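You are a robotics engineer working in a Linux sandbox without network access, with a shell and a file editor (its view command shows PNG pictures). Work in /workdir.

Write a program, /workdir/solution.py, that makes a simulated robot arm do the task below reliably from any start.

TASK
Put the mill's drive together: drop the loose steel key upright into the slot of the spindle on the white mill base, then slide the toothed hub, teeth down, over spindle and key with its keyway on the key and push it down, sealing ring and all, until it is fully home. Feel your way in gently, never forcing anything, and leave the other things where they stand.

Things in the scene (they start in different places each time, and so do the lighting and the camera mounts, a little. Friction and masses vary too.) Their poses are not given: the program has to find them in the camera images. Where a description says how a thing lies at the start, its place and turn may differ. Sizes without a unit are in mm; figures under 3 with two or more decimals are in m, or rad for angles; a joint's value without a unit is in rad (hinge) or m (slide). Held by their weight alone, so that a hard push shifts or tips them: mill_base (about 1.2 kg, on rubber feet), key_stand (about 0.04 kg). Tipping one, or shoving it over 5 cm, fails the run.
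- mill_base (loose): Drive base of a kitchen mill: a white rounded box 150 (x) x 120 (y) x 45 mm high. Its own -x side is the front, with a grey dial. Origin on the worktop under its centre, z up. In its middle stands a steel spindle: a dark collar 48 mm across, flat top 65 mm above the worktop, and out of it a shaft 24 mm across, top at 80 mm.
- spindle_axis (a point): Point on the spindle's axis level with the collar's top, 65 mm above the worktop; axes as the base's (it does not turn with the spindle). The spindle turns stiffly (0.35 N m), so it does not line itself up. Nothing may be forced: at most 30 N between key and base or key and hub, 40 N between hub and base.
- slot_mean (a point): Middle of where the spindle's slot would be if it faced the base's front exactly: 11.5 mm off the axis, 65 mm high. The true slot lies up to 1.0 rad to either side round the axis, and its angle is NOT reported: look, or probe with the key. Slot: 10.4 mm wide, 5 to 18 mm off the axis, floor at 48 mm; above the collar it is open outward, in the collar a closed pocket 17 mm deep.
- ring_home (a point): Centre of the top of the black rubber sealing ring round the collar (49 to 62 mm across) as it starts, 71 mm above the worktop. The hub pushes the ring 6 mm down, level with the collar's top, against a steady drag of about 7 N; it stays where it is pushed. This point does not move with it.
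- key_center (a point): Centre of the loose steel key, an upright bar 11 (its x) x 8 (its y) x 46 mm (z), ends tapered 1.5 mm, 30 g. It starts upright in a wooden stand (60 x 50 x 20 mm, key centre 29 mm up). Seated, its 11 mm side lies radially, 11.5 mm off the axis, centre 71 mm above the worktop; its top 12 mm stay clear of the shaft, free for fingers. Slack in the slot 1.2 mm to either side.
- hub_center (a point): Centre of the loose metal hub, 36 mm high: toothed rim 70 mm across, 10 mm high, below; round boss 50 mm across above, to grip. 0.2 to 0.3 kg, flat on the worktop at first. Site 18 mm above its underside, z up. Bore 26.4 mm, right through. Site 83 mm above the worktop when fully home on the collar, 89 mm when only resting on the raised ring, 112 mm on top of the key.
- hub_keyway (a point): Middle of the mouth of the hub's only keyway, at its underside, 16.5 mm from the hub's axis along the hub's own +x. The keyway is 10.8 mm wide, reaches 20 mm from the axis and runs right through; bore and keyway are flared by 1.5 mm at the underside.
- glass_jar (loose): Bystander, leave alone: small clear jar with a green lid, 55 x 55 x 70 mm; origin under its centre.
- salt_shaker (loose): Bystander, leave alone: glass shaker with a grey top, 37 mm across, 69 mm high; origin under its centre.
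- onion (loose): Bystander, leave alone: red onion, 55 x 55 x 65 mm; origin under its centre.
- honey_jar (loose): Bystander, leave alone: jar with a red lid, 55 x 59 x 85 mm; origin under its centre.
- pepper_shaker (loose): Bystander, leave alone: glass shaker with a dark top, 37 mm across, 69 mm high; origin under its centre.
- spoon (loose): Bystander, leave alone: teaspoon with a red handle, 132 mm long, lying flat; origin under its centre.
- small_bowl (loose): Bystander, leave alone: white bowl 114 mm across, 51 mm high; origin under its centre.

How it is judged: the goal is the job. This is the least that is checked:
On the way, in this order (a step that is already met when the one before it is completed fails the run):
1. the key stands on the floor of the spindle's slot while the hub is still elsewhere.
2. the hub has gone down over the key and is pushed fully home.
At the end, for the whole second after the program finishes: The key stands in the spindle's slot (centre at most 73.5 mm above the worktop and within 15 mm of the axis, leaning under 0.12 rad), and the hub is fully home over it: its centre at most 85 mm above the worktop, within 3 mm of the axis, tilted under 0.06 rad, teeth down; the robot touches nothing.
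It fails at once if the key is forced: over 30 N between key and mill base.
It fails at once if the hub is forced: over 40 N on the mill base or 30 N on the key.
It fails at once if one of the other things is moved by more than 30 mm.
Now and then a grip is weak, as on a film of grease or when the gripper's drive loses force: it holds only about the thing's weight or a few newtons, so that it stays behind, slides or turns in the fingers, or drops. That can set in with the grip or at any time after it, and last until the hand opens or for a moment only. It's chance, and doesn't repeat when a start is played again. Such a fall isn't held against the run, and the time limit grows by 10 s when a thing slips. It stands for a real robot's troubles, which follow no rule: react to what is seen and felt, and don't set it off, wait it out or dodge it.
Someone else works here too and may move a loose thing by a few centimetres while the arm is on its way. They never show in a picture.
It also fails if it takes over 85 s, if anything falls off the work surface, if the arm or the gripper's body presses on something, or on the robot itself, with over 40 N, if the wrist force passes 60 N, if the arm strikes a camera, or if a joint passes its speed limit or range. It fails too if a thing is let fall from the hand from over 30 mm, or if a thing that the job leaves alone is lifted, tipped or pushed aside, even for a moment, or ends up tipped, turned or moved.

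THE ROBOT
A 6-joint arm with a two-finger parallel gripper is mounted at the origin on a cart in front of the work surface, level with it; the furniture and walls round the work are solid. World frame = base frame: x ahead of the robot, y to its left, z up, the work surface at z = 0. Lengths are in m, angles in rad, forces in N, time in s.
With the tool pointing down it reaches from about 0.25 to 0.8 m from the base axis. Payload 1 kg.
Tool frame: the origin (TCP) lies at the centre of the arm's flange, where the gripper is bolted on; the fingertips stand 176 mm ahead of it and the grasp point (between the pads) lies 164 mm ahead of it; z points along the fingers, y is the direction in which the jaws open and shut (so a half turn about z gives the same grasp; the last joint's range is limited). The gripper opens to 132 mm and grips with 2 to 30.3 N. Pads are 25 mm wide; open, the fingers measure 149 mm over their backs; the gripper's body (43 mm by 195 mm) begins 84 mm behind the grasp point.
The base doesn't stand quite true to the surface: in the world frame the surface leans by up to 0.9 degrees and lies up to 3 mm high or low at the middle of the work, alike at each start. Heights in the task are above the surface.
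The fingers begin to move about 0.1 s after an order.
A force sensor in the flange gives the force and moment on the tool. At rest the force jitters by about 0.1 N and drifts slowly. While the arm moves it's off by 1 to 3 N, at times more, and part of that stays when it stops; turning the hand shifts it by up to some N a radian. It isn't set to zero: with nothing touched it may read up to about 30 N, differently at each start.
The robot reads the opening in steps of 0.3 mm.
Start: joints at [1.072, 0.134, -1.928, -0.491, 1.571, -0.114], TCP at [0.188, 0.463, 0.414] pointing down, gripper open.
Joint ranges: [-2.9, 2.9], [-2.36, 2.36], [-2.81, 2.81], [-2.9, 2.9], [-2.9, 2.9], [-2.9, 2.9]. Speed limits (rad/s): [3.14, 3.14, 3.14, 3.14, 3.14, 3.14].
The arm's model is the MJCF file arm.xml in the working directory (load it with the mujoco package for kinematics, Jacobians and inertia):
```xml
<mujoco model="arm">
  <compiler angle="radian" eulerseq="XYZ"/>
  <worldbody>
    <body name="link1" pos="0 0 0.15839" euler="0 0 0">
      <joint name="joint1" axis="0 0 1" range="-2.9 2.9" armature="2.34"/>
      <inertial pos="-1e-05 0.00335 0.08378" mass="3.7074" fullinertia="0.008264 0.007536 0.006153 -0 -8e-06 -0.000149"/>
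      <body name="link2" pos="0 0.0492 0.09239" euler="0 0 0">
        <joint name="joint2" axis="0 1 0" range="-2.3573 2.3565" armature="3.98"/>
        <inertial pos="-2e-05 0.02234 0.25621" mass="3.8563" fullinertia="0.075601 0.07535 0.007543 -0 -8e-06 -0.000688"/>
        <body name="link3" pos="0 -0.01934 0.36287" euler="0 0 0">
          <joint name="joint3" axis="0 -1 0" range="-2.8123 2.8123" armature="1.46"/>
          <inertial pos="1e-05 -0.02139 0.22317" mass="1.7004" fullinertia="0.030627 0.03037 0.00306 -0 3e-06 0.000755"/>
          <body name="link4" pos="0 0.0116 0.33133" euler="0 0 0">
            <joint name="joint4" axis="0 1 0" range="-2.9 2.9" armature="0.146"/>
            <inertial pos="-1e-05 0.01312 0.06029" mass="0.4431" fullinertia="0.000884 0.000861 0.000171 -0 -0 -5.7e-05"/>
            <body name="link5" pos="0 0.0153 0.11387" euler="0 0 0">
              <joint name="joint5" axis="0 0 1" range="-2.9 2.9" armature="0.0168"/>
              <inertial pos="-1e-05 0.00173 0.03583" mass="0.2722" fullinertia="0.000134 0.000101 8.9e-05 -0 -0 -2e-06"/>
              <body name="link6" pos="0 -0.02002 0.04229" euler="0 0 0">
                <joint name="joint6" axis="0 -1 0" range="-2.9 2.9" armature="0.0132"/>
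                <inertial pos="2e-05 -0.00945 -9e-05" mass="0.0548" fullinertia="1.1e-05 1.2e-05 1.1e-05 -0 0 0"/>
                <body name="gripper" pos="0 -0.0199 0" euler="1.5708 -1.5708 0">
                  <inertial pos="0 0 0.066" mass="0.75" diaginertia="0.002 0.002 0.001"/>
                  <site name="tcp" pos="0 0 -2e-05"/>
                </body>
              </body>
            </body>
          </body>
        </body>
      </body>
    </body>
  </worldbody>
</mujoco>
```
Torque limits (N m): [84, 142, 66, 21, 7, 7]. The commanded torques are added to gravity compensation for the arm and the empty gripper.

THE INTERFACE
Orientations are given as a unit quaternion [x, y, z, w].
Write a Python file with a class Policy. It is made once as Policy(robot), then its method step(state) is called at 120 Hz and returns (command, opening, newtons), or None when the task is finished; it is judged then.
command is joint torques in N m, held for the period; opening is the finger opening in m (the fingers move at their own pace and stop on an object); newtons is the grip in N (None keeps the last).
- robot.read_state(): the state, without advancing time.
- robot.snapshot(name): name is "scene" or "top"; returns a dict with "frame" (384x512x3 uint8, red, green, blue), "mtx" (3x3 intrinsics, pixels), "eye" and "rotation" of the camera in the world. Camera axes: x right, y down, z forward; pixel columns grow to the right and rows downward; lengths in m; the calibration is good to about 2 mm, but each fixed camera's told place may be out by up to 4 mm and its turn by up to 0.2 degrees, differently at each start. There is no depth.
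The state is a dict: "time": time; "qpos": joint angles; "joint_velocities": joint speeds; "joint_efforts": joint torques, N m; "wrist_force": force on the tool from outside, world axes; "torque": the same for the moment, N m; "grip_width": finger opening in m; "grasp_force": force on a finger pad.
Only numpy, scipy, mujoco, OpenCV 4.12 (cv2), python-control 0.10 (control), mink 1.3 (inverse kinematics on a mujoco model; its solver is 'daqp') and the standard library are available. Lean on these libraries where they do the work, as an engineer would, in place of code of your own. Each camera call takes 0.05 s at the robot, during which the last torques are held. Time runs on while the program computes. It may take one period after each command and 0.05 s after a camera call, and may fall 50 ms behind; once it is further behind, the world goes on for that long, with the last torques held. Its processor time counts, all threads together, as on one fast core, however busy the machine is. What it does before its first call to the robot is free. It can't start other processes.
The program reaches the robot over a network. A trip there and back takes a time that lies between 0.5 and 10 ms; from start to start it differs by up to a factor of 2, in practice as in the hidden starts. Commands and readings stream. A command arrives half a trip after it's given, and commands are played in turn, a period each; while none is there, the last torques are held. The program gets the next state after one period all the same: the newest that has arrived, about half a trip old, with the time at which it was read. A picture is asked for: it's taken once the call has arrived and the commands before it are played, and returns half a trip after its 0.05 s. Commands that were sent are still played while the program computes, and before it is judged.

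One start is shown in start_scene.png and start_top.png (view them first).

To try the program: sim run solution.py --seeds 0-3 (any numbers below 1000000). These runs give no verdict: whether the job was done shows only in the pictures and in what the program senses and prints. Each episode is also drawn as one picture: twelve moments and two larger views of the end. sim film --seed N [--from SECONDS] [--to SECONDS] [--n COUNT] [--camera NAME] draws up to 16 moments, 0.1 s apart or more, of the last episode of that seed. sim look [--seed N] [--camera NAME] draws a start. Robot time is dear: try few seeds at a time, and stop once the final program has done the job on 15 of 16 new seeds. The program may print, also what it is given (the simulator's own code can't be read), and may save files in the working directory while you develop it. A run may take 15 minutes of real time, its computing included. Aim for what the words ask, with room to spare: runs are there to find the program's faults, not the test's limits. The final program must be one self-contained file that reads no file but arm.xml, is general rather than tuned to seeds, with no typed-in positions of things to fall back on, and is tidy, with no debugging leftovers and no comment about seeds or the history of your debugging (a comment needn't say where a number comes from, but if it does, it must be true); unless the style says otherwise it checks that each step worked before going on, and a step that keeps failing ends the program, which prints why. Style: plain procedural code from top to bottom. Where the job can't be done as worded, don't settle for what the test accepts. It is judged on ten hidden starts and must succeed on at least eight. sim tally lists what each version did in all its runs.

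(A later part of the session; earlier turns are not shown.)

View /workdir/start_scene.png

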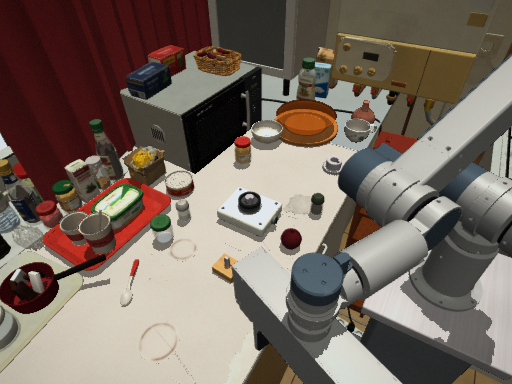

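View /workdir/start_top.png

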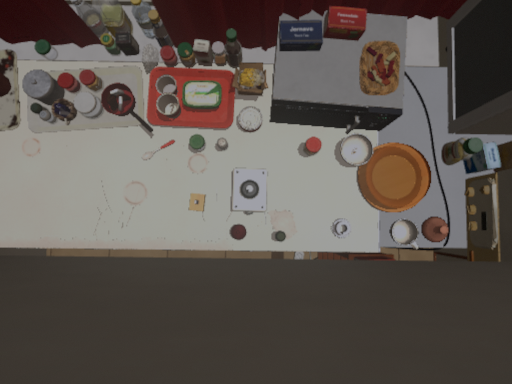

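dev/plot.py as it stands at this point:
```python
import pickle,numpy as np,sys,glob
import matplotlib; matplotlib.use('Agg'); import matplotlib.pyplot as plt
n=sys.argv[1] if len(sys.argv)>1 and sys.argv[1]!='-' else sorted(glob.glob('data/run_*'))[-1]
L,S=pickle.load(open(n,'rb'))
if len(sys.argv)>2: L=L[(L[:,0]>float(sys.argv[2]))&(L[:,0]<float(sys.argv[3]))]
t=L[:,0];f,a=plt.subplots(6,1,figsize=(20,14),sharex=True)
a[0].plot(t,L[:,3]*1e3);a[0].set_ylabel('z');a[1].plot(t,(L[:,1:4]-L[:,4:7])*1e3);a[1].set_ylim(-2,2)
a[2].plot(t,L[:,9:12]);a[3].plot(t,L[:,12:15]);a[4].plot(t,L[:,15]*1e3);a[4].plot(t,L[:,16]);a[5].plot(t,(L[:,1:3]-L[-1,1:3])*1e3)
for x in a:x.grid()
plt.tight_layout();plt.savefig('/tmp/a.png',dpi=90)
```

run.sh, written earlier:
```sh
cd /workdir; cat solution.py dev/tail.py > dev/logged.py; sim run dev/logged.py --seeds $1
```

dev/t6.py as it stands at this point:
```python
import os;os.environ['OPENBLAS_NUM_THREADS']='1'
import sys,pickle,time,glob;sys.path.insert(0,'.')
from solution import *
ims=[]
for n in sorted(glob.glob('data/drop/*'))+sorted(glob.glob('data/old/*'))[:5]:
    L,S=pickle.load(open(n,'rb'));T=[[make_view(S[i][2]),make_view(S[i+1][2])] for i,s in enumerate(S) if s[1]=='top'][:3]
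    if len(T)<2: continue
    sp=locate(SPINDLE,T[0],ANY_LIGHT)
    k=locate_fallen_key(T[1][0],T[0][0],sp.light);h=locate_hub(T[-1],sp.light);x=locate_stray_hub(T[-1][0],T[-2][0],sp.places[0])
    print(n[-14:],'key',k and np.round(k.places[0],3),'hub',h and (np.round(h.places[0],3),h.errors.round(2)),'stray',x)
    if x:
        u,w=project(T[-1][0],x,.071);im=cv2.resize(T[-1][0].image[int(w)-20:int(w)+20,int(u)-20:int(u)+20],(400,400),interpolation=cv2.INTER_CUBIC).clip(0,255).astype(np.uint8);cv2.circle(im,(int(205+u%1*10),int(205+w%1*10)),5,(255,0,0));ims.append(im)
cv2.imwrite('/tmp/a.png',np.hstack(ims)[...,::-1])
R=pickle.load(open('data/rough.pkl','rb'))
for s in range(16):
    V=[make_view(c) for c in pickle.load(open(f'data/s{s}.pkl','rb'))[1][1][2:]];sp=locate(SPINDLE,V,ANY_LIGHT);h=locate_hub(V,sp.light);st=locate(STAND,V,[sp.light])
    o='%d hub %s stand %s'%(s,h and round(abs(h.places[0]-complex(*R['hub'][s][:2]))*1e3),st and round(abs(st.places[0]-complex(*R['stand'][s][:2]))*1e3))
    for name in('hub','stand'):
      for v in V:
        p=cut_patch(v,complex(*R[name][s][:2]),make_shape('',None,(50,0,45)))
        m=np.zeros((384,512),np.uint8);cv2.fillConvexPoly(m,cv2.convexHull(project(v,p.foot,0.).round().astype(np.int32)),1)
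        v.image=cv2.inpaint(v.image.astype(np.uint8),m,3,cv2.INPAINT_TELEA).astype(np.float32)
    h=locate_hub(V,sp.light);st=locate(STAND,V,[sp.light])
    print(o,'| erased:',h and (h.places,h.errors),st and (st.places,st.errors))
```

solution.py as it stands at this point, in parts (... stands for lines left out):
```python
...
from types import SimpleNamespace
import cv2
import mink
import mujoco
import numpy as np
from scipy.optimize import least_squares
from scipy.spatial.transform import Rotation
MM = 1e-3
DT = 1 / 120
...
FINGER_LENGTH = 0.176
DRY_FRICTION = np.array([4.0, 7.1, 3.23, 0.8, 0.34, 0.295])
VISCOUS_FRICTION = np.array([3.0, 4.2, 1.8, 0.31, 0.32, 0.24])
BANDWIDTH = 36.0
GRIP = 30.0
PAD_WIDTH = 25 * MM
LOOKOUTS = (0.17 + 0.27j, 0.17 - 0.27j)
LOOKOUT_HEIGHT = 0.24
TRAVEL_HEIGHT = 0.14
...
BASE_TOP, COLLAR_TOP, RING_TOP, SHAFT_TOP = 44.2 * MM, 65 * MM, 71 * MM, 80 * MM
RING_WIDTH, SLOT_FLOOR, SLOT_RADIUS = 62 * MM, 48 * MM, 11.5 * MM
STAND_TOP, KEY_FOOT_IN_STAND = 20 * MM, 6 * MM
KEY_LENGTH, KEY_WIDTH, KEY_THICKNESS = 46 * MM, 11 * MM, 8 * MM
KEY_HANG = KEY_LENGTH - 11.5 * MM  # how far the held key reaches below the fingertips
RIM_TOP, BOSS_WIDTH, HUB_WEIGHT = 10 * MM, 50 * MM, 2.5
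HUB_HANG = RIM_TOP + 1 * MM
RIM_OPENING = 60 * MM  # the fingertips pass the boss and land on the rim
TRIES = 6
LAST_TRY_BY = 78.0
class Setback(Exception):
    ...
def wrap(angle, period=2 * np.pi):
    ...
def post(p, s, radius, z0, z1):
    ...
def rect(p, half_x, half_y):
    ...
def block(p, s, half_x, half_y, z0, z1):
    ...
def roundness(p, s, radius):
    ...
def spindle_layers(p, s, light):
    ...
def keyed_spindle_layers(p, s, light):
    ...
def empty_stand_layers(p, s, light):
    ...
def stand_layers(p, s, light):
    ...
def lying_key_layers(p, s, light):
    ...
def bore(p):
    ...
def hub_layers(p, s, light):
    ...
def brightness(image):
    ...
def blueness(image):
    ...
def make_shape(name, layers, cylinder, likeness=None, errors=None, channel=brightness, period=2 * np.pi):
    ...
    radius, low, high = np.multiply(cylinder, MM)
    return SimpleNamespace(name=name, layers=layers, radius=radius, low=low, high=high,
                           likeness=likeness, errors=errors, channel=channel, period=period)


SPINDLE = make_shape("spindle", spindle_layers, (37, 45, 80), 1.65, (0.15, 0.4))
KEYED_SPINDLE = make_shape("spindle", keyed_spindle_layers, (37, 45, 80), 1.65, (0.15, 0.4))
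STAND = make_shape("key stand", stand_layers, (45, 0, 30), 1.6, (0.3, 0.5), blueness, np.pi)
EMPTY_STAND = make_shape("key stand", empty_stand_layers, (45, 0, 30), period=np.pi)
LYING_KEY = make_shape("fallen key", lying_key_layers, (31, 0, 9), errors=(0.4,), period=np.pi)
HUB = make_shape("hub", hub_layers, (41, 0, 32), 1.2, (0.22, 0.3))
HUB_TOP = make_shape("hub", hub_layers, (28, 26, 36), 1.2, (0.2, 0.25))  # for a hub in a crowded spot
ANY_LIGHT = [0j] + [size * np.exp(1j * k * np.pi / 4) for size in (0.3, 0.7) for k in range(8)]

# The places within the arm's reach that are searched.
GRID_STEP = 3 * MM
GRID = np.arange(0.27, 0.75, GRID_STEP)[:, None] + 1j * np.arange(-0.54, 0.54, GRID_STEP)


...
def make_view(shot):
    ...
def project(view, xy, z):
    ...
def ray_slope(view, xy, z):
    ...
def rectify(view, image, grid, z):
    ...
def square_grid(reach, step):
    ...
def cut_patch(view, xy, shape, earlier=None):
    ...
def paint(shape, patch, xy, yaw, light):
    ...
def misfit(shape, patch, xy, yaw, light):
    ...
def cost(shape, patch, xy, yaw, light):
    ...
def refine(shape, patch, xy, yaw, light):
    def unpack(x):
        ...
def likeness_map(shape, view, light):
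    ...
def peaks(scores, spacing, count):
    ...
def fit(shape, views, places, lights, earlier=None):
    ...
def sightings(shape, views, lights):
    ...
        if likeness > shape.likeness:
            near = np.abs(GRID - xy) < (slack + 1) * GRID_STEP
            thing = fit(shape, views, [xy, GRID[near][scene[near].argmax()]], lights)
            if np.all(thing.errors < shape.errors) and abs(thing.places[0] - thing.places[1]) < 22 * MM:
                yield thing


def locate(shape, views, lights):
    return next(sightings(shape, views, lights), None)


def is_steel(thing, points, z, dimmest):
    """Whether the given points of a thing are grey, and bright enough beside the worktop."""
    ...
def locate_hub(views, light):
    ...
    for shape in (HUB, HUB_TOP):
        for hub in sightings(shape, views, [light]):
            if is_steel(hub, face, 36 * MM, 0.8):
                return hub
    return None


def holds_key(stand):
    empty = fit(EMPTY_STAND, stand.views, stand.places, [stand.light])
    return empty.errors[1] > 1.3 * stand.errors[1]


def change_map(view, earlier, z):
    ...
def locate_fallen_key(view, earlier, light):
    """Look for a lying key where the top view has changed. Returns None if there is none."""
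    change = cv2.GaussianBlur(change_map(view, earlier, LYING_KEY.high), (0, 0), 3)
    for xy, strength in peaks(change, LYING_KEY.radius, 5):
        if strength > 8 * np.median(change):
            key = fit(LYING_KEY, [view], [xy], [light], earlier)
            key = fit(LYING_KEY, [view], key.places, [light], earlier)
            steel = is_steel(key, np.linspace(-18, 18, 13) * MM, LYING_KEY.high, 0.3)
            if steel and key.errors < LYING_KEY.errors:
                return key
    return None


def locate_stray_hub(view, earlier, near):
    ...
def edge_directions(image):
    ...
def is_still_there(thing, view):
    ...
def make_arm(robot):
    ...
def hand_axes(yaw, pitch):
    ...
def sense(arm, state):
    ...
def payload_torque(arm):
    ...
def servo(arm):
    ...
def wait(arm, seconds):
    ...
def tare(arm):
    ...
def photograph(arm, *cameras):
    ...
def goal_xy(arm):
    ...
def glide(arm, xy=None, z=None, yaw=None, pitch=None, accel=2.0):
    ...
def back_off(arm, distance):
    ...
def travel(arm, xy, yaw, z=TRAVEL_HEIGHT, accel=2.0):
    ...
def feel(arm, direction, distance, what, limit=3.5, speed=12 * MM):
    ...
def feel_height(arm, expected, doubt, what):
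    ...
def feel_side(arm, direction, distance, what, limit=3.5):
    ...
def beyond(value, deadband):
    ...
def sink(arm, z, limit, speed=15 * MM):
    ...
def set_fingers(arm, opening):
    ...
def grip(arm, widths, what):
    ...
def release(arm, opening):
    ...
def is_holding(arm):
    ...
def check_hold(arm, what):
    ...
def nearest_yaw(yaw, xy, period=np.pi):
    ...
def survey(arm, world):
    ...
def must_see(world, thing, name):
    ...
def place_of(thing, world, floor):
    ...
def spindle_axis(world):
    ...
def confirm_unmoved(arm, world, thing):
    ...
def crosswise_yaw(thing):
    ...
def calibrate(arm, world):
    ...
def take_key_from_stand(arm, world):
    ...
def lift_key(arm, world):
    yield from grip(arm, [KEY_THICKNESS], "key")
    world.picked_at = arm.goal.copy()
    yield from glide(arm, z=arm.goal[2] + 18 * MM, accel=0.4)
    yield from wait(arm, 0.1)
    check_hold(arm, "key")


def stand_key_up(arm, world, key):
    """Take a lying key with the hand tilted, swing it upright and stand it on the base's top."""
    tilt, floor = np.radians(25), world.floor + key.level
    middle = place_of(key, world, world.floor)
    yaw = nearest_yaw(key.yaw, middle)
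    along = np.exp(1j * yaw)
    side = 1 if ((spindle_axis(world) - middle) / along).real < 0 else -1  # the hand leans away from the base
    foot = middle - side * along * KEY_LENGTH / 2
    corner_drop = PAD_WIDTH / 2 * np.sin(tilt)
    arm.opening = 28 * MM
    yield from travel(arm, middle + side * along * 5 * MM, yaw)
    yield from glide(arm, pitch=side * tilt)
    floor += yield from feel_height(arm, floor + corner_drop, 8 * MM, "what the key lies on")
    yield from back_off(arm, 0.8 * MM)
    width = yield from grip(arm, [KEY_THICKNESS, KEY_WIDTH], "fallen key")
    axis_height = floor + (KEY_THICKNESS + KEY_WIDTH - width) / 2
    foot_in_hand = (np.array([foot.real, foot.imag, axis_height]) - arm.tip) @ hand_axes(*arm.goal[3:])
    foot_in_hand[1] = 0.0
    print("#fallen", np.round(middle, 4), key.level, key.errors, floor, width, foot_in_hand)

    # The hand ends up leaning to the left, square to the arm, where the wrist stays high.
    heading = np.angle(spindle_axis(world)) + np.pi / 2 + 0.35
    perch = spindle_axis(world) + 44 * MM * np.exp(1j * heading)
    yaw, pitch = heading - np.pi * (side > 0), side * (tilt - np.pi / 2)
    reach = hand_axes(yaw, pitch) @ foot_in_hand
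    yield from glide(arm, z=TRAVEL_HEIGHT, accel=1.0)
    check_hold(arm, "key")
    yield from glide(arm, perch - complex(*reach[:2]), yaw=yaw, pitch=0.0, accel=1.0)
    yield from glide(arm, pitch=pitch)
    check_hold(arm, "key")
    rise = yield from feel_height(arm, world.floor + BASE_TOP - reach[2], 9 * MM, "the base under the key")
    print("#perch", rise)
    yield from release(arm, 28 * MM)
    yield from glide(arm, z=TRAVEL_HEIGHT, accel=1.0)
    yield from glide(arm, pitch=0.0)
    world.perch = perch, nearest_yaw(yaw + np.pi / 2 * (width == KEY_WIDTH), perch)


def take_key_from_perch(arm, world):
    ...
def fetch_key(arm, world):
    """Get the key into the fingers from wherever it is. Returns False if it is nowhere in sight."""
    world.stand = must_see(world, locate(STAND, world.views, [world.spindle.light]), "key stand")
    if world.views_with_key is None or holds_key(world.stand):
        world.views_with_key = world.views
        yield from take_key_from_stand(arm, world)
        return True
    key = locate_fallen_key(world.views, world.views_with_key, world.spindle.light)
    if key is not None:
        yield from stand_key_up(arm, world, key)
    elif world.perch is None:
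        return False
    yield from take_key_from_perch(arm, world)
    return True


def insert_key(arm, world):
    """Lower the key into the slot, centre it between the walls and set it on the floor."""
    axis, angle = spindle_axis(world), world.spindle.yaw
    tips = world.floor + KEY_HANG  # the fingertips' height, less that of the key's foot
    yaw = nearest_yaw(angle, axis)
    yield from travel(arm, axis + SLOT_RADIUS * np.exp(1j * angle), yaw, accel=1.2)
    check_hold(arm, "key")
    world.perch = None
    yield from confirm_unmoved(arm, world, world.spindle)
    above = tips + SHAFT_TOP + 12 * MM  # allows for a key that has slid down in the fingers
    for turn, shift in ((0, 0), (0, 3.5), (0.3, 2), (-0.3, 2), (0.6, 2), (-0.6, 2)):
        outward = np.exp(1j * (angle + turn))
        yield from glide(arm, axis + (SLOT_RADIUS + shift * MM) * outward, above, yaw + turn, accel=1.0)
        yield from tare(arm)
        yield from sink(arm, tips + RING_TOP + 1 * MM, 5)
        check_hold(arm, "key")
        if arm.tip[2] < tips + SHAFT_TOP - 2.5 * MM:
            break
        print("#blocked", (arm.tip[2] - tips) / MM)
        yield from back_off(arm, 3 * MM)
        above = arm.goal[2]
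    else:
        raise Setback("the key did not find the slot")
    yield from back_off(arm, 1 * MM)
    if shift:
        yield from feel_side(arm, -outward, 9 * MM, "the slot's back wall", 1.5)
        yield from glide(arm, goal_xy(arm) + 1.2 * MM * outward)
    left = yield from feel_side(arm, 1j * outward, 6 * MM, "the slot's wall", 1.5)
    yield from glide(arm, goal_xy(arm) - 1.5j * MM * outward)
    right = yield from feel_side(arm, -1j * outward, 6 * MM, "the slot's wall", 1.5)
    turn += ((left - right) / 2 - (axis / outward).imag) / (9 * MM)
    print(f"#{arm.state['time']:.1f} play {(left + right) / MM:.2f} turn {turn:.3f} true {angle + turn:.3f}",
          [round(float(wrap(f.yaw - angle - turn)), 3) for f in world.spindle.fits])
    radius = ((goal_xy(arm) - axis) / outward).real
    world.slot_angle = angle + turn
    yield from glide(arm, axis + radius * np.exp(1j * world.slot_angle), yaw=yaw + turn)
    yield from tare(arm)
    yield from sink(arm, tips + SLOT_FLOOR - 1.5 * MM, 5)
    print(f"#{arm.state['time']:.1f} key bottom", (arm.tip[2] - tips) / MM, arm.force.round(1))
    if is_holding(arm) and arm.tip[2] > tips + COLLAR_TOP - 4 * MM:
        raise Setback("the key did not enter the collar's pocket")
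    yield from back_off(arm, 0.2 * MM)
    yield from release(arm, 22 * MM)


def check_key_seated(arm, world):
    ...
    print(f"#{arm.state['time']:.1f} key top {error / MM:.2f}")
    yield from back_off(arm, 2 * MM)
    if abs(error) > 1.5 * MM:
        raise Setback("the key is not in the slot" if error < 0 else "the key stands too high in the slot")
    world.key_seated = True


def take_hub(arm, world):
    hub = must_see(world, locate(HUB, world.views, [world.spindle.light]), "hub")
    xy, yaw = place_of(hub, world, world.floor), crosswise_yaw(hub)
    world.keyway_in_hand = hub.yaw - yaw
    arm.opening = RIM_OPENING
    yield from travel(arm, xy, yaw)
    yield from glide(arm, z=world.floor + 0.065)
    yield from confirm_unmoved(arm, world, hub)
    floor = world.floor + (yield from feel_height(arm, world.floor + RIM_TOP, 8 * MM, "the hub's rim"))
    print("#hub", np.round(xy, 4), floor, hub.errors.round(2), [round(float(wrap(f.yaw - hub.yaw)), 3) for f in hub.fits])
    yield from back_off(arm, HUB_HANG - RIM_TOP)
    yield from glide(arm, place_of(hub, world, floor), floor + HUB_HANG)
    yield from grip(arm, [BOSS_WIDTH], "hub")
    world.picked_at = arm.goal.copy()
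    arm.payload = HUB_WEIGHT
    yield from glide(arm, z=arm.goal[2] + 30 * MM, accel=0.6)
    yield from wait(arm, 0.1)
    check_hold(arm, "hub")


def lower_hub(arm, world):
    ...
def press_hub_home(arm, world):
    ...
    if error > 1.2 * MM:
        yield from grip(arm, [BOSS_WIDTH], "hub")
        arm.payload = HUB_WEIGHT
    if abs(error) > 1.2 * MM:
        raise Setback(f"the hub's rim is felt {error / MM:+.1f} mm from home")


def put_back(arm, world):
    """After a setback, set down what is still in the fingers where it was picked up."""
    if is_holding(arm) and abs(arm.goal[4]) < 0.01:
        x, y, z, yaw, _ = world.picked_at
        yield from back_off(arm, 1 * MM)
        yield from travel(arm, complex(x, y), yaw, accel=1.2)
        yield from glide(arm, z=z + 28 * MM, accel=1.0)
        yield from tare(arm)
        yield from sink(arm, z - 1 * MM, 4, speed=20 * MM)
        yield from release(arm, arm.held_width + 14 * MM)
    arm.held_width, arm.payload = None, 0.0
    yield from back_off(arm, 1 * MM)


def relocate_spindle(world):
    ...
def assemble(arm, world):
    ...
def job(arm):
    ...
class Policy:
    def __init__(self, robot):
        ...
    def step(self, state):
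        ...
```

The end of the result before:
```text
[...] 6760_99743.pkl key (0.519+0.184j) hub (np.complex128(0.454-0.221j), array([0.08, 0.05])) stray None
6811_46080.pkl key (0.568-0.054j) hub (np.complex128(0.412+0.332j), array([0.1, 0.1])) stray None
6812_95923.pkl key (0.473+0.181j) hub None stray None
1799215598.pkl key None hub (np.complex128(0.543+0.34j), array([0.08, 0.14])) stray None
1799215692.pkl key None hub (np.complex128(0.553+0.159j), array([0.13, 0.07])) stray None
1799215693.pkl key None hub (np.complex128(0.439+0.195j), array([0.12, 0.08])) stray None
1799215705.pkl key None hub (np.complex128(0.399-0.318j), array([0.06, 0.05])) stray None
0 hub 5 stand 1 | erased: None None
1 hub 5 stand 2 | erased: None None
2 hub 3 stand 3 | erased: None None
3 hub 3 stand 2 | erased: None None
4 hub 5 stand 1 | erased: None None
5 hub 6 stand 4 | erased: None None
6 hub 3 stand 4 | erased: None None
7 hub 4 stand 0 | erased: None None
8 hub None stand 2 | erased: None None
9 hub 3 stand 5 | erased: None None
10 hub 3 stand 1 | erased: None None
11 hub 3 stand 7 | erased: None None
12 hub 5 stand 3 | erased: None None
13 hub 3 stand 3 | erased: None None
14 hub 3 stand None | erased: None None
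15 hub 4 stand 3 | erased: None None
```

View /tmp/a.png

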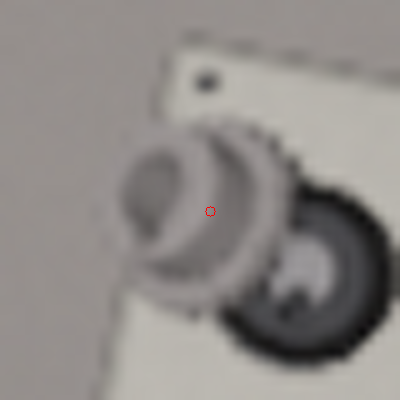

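```bash
cd /workdir; python - <<'E'
s=open('solution.py').read()
def sub(a,b):
    global s
    assert s.count(a)==1,(s.count(a),a); s=s.replace(a,b)
def between(a,b,new):
    global s
    i=s.index(a);j=s.index(b,i);s=s[:i]+new+s[j:]
sub("(45, 0, 30), 1.6, (0.3, 0.5), blueness","(45, 0, 30), 1.35, (0.3, 0.6), blueness")
between('def locate(','def holds_key','''def tint(thing, points, z):
    """The red, green and blue at some points of a thing, as shares of the worktop's."""
    view = thing.views[0]
    grid = thing.places[0] + np.exp(1j * thing.yaw) * points[None]
    worktop = np.median(rectify(view, view.image, GRID[::4, ::4], 0.0), axis=(0, 1))
    return np.median(rectify(view, view.image, grid, z), axis=(0, 1)) / worktop


def is_grey(colour):
    return colour.min() > 0.75 * colour.max()


def locate_spindle(views, with_key):
    return next(sightings(KEYED_SPINDLE if with_key else SPINDLE, views, ANY_LIGHT), None)


def locate_stand(views, light):
    for stand in sightings(STAND, views, [light]):
        red, green, blue = tint(stand, FACE_POINTS, STAND_TOP)
        if green > 0.65 * red and blue < 0.85 * green:
            return stand
    return None


def locate_hub(views, light):
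    """Find the hub standing teeth down on the worktop. Returns None if it does not."""
    for shape in (HUB, HUB_TOP):
        for hub in sightings(shape, views, [light]):
            colour = tint(hub, FACE_POINTS, HUB_TOP.high)
            if is_grey(colour) and colour.mean() > 0.8:
                return hub
    return None


''')
sub('''            steel = is_steel(key, np.linspace(-18, 18, 13) * MM, LYING_KEY.high, 0.3)
            if steel and key.errors < LYING_KEY.errors:''','''            colour = tint(key, np.linspace(-18, 18, 13) * MM, LYING_KEY.high)
            if is_grey(colour) and key.errors < LYING_KEY.errors:''')
sub('''ANY_LIGHT = ''','''FACE_POINTS = 20 * MM * np.exp(1j * np.linspace(0.6, 2 * np.pi - 0.6, 16))  # on top of stand or boss
ANY_LIGHT = ''')
between('def stand_key_up','    # The hand ends up','''def highest_support(world, xy):
    """The height of the highest surface that a key seen at xy could be lying on."""
    if abs(xy - spindle_axis(world)) < 40 * MM:
        return RING_TOP
    if abs(xy - spindle_axis(world)) < 95 * MM:
        return BASE_TOP
    return STAND_TOP if abs(xy - place_of(world.stand, world, world.floor)) < 45 * MM else 0.0


def stand_key_up(arm, world, key):
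    """Take a lying key with the hand tilted, swing it upright and stand it on the base's top."""
    tilt = np.radians(25)
    corner_drop = PAD_WIDTH / 2 * np.sin(tilt)  # the tilted pads' lowest corner, below the fingertips
    support = highest_support(world, place_of(key, world, world.floor))
    middle = place_of(key, world, world.floor + support / 2)
    yaw = nearest_yaw(key.yaw, middle)
    side = 1 if ((spindle_axis(world) - middle) / np.exp(1j * yaw)).real < 0 else -1
    headward = side * np.exp(1j * yaw)  # the hand leans this way, away from the spindle
    arm.opening = 26 * MM
    yield from travel(arm, middle + 5 * MM * headward, yaw)
    yield from glide(arm, pitch=side * tilt)
    yield from glide(arm, z=world.floor + support + corner_drop + 14 * MM, accel=1.0)
    yield from tare(arm)
    yield from sink(arm, world.floor - 5 * MM, 4, speed=20 * MM)
    floor = arm.tip[2] - corner_drop
    middle = place_of(key, world, floor)
    yield from back_off(arm, 0.8 * MM)
    yield from glide(arm, middle + 5 * MM * headward)
    width = yield from grip(arm, [KEY_THICKNESS, KEY_WIDTH], "fallen key")
    world.picked_at = arm.goal.copy()
    foot = middle - headward * KEY_LENGTH / 2
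    foot_height = floor + (KEY_THICKNESS + KEY_WIDTH - width) / 2
    foot_in_hand = (np.array([foot.real, foot.imag, foot_height]) - arm.tip) @ hand_axes(*arm.goal[3:])
    foot_in_hand[1] = 0.0
    print("#fallen", np.round(middle, 4), support, key.errors, floor, width, foot_in_hand)

''')
sub('must_see(world, locate(STAND, world.views, [world.spindle.light]), "key stand")','must_see(world, locate_stand(world.views, world.spindle.light), "key stand")')
sub('locate_fallen_key(world.views, world.views_with_key, ','locate_fallen_key(world.views[0], world.views_with_key[0], ')
sub('axis, angle = spindle_axis(world), world.spindle.yaw','axis, angle = spindle_axis(world), world.slot_angle')
sub('''def take_hub(arm, world):
    hub = must_see(world, locate(HUB, world.views, [world.spindle.light]), "hub")
''','''def take_hub(arm, world, hub):
''')
between('def put_back','class Policy','''def reach_for_stray_hub(arm, world):
    """Go to a hub that was lost over the base. One that is not on the spindle is taken off."""
    axis = spindle_axis(world)
    xy = locate_stray_hub(world.views[0], world.views_with_hub[0], axis)
    xy = must_see(world, xy, "hub, teeth down,") + world.camera_offset
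    print("#stray", (xy - axis) / MM)
    if abs(xy - axis) < 14 * MM:
        arm.opening = RIM_OPENING
        yield from travel(arm, axis, crosswise_yaw(world.spindle))
        return
    outward = (xy - axis) / abs(xy - axis)
    xy += 9 * MM * outward  # the hub leans outward, and its boss with it
    arm.opening = RIM_OPENING + 4 * MM
    yield from travel(arm, xy, nearest_yaw(np.angle(outward), xy))
    yield from glide(arm, z=world.floor + 0.11)
    yield from tare(arm)
    yield from sink(arm, world.floor + RIM_TOP, 3, speed=25 * MM)
    yield from back_off(arm, 1 * MM)
    yield from grip(arm, [BOSS_WIDTH], "hub")
    arm.payload = HUB_WEIGHT
    raise Setback("the hub had come to rest leaning on the base")


def put_back(arm, world):
    """After a setback, set down what is still in the fingers where it was picked up."""
    yield from back_off(arm, 1 * MM)
    if is_holding(arm):
        x, y, z, yaw, pitch = world.picked_at
        yield from travel(arm, complex(x, y), nearest_yaw(yaw, complex(x, y), 2 * np.pi), accel=1.2)
        yield from glide(arm, z=z + 35 * MM, pitch=pitch, accel=1.0)
        yield from tare(arm)
        yield from sink(arm, z - 15 * MM, 4, speed=25 * MM)
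        yield from release(arm, arm.held_width + 24 * MM)
    arm.held_width, arm.payload = None, 0.0


def update_spindle(world):
    """Find the spindle in the last survey. What is known of it stands unless it has moved."""
    spindle = must_see(world, locate_spindle(world.views, world.key_seated), "spindle")
    if world.spindle is None or abs(spindle.places[0] - world.spindle.places[0]) > 2 * MM:
        world.spindle, world.slot_angle = spindle, spindle.yaw


def assemble(arm, world):
    """One try at the job, which skips what is already done."""
    yield from survey(arm, world)
    if not world.key_seated:
        update_spindle(world)
        if not world.calibrated:
            yield from calibrate(arm, world)
        if (yield from fetch_key(arm, world)):
            yield from insert_key(arm, world)
        yield from check_key_seated(arm, world)
        yield from survey(arm, world)

    hub = locate_hub(world.views, world.spindle.light)
    if hub is None and world.views_with_hub is not None:
        yield from reach_for_stray_hub(arm, world)
    else:
        must_see(world, hub, "hub")
        update_spindle(world)
        world.views_with_hub = world.views
        yield from take_hub(arm, world, hub)
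        yield from lower_hub(arm, world)
    yield from press_hub_home(arm, world)
    yield from glide(arm, z=TRAVEL_HEIGHT, accel=1.0)


def job(arm):
    world = SimpleNamespace(lookout=0, views=None, views_with_key=None, views_with_hub=None, doubted=np.inf,
                            calibrated=False, camera_offset=0j, floor=0.0, spindle=None, slot_angle=None,
                            stand=None, perch=None, picked_at=None, keyway_in_hand=None, key_seated=False)
    setbacks = []
    while len(setbacks) <= TRIES:
        try:
            if setbacks:
                yield from put_back(arm, world)
                if len(setbacks) == TRIES or setbacks.count(setbacks[-1]) == 3 or arm.state["time"] > LAST_TRY_BY:
                    break
            yield from assemble(arm, world)
        except Setback as setback:
            setbacks.append(str(setback))
            print(f"Try {len(setbacks)} failed at {arm.state['time']:.1f} s: {setback}.")
        else:
            print("The key is seated and the hub is home.")
            return
    print(f"Giving up: {setbacks[-1]}.")


''')
open('solution.py','w').write(s)
E
python - <<'E'
import re
s=open('/workdir/dev/t6.py').read()
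s=s.replace('locate(SPINDLE,T[0],ANY_LIGHT)','locate_spindle(T[0],False)').replace('locate(SPINDLE,V,ANY_LIGHT)','locate_spindle(V,False)').replace('locate(STAND,V,[sp.light])','locate_stand(V,sp.light)')
open('/workdir/dev/t6.py','w').write(s)
E
python dev/t6.py | tail -16
cat > dev/fault.json <<'E'
{"5":[["key",1.5,0.4,"open"]],
 "6":[["key",1.2,0.4,"open"]],
 "0":[["hub",2.0,0.4,"open"]],
 "7":[["hub",2.7,0.4,"open"],["key",2.6,0.4,"open"]]}
E
bash dev/run.sh 5,6,0,7
```

```text
0 hub 5 stand 1 | erased: None None
1 hub 5 stand 2 | erased: None None
2 hub 3 stand 3 | erased: None None
3 hub 3 stand 2 | erased: None None
4 hub 5 stand 1 | erased: None None
5 hub 6 stand 4 | erased: None None
6 hub 3 stand 4 | erased: None None
7 hub 4 stand 0 | erased: None None
8 hub None stand 2 | erased: None None
9 hub 3 stand 5 | erased: None None
10 hub 3 stand 1 | erased: None None
11 hub 3 stand 7 | erased: None None
12 hub 5 stand 3 | erased: None None
13 hub 3 stand 3 | erased: None None
14 hub 3 stand None | erased: None None
15 hub 4 stand 3 | erased: None None
seed 5: ran (62.52 s, 0.56 s of it while the program computed)
  peaks (forces smoothed over 0.04 s; joint_speed as a share of its limit): {'wrist_N': 15.4, 'joint_speed': 0.72}
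  printed:
    INJECTED [['key', 1.5, 0.4, 'open']]
    #6.8 ring 62.77
    #10.0 ring 62.73
    #floor 0.0015986696592454192 offset (0.5-0.3j) centre (0.4584+0.0815j)
    Try 1 failed at 16.9 s: the key slipped out of the fingers.
    #fallen (0.4405+0.1846j) 0.0 [0.09427097] -0.0007471481750815938 0.008 [0.02494426 0.         0.01234705]
    #perch 0.0008004882896009563
    #40.3 play 3.51 turn -0.004 true 3.032 [-0.066, 0.074]
    #42.7 key bottom 48.63426353671439 [-0.2 -0.1  5. ]
    #45.9 key top -0.51
    #hub (0.434-0.2447j) 0.005423414401481872 [0.06 0.05] [-0.018, 0.018]
    #59.3 hub bottom 65.13570357973805 [-0.6 -0.5 14.8] (-0.8-1j) -0.002701501811333551
    #60.5 hub height -0.16
    The key is seated and the hub is home.
    log data/run_1799217249_76983.pkl
seed 6: ran (64.38 s, 0.51 s of it while the program computed)
  peaks (forces smoothed over 0.04 s; joint_speed as a share of its limit): {'wrist_N': 15.34, 'joint_speed': 0.72}
  printed:
    INJECTED [['key', 1.2, 0.4, 'open']]
    #6.9 ring 62.17
    #10.4 ring 62.21
    #floor 0.003513112163453222 offset (-1.3+1.7j) centre (0.5091-0.0345j)
    Try 1 failed at 17.0 s: the key slipped out of the fingers.
    #fallen (0.5227+0.1276j) 0.0 [0.11040025] 0.0004317099536455234 0.008 [0.02492934 0.         0.01244431]
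    #perch -0.0017319781573903043
    #41.2 play 3.56 turn -0.023 true 2.482 [0.017, 0.029]
    #43.6 key bottom 48.59939857213753 [ 0.  -0.2  5.6]
    #46.7 key top -0.69
    #hub (0.3979-0.3153j) 0.006038182716707122 [0.06 0.05] [-0.056, 0.056]
    #61.0 hub bottom 65.08030544273599 [-0.   0.1 13.5] (0.7-0.6j) -0.0017583676815053906
    #62.3 hub height -0.13
    The key is seated and the hub is home.
    log data/run_1799217249_74993.pkl
seed 0: ran (61.65 s, 0.71 s of it while the program computed)
  peaks (forces smoothed over 0.04 s; joint_speed as a share of its limit): {'wrist_N': 15.8, 'joint_speed': 0.71}
  printed:
    INJECTED [['hub', 2.0, 0.4, 'open']]
    #6.6 ring 63.59
    #9.9 ring 63.55
    #floor 0.0028809543563435153 offset (-2.7+1j) centre (0.495+0.0074j)
    #18.8 play 3.75 turn 0.006 true 2.937 [-0.149, 0.137]
    #21.4 key bottom 48.07172055043353 [-0.6  0.2  4.9]
    #24.6 key top -0.50
    #hub (0.5403+0.3395j) -0.001162800194568511 [0.2  0.14] [-0.017, 0.008]
    Try 1 failed at 33.2 s: the hub slipped out of the fingers.
    #stray (15.27401343386986+35.55956893425065j)
    Try 2 failed at 39.5 s: the hub had come to rest leaning on the base.
    #hub (0.5356+0.3538j) -0.0013625885191721945 [0.15 0.14] [0.039, -0.033]
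    #58.3 hub bottom 65.18857085967103 [-0.5  0.  13.9] (0.1+1j) -0.0008357137228975908
    #59.6 hub height -0.18
    The key is seated and the hub is home.
    log data/run_1799217249_79374.pkl
seed 7: ran (45.73 s, 0.47 s of it while the program computed)
  peaks (forces smoothed over 0.04 s; joint_speed as a share of its limit): {'wrist_N': 15.11, 'joint_speed': 0.69}
  printed:
    INJECTED [['hub', 2.7, 0.4, 'open'], ['key', 2.6, 0.4, 'open']]
    #6.3 ring 63.68
    #9.5 ring 63.66
    #floor 0.002994250725367756 offset (-1.2-0.5j) centre (0.5629+0.0398j)
    Try 1 failed at 17.6 s: the key slipped out of the fingers.
    #23.4 key top -0.40
    #hub (0.3822+0.2679j) -0.0015925273293906552 [0.14 0.1 ] [0.016, -0.008]
    #blocked 89.54448714514204
    Try 2 failed at 35.0 s: the hub slipped out of the fingers.
    #stray (-0.1514445812182963-1.3096089579998291j)
    #43.6 hub height -0.22
    The key is seated and the hub is home.
    log data/run_1799217249_35965.pkl
seed 0 drawn, picture: /workdir/pics/film_45_0.png
seed 5 drawn, picture: /workdir/pics/film_45_5.png
seed 6 drawn, picture: /workdir/pics/film_45_6.png
seed 7 drawn, picture: /workdir/pics/film_45_7.png
4 run
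```

View /workdir/pics/film_45_5.png

```bash
cd /workdir; python dev/plot.py data/run_1799217249_76983.pkl 17 62; python - <<'E'
import pickle,cv2,numpy as np,sys
sys.path.insert(0,'.')
from solution import *
ims=[]
import glob
for n in ['data/run_1799217249_79374.pkl','data/old/run_1799215598.pkl']:
  L,S=pickle.load(open(n,'rb'));T=[[make_view(S[i][2]),make_view(S[i+1][2])] for i,s in enumerate(S) if s[1]=='top']
  sp=locate_spindle(T[0],False);print(sp.light,sp.fits[1].light)
  for V in T[:2]:
    h=locate_hub(V,sp.light);print(h.shape is HUB,h.places,h.errors,[f.light for f in h.fits])
    u,w=project(V[0],h.places[0],.02).astype(int);ims.append(cv2.resize(V[0].image[w-16:w+16,u-16:u+16],(320,320),interpolation=0).astype(np.uint8))
cv2.imwrite('/tmp/b.png',np.hstack(ims)[...,::-1])
E
```

View /tmp/a.png

View /tmp/b.png

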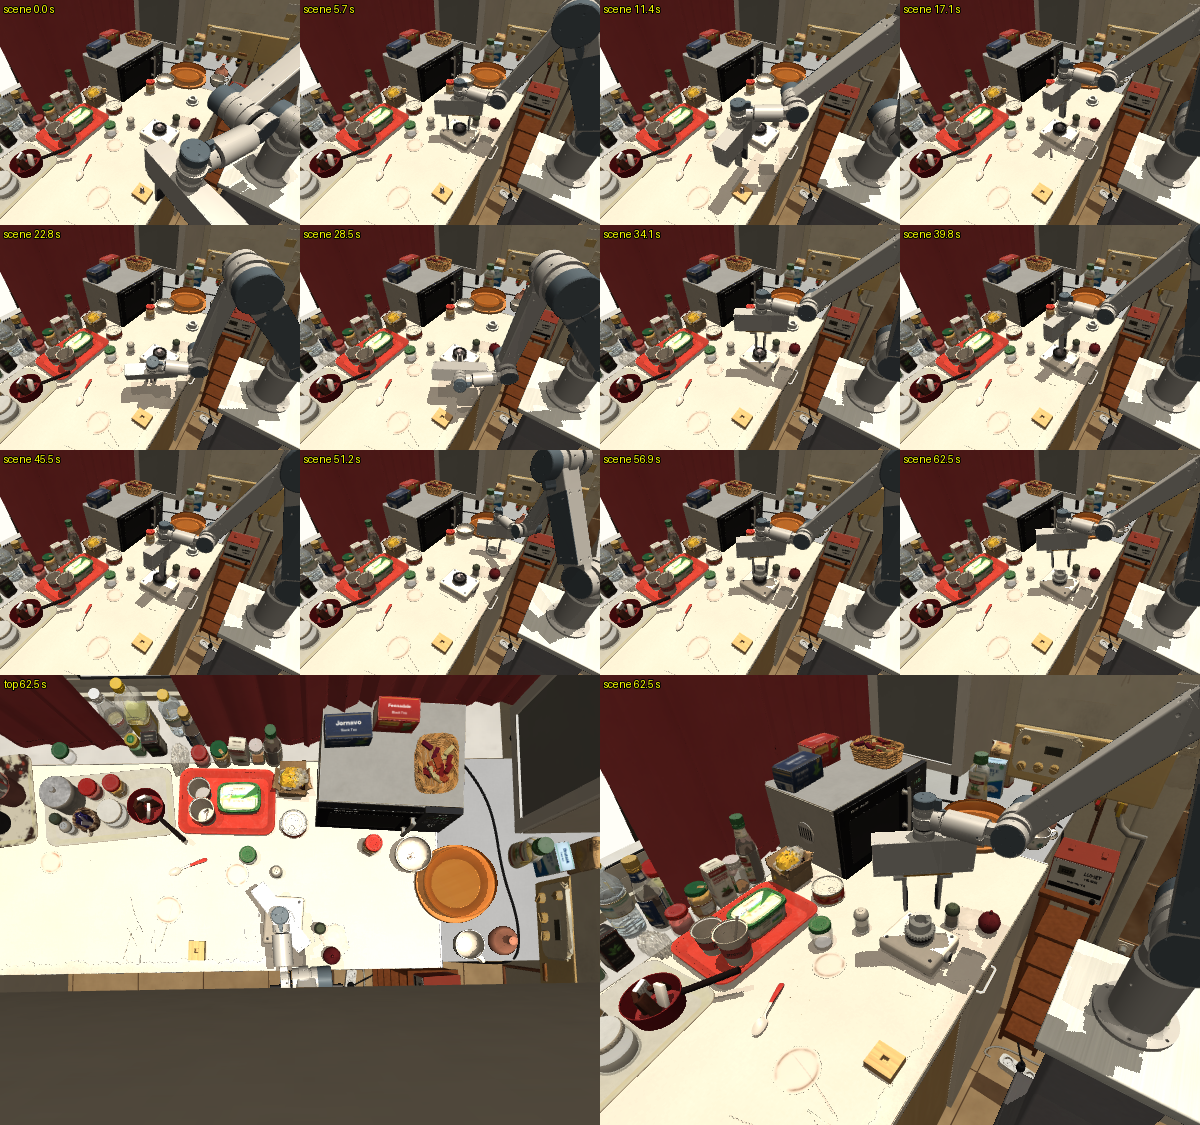

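```text
(-0.043961866888209994-0.11268039401320205j) (0.04008367689015201-0.08674508984969015j)
True [np.complex128(0.5432510712349081+0.3390671628402098j), np.complex128(0.5348814486828735+0.3387771374804109j)] [0.20128312 0.13967137] [np.complex128(0.27727794930359767-0.21839238452285228j), np.complex128(0.13583769017626646-0.22913506265516356j)]
True [np.complex128(0.5432620191731893+0.3390579994084903j), np.complex128(0.5348792667154059+0.33877488273829204j)] [0.20105969 0.14038203] [np.complex128(0.276049060508092-0.21141341387504098j), np.complex128(0.13525171743866388-0.23070221380810788j)]
(-0.04267984146446886-0.12273661835938543j) (0.1344257360494566-0.031811170017695484j)
True [np.complex128(0.5432760016890146+0.3390497745052686j), np.complex128(0.5348814152619521+0.3387794901343462j)] [0.20208183 0.13993606] [np.complex128(0.2826620634892982-0.21321056814249362j), np.complex128(0.1339539946068683-0.23010856875027752j)]
True [np.complex128(0.5431387227149862+0.3403939858842472j), np.complex128(0.5348805213929562+0.3387814071286235j)] [0.08294214 0.1395827 ] [np.complex128(-0.005465050074588515+0.21406747454506964j), np.complex128(0.1254159298593109-0.23621443619536392j)]
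```

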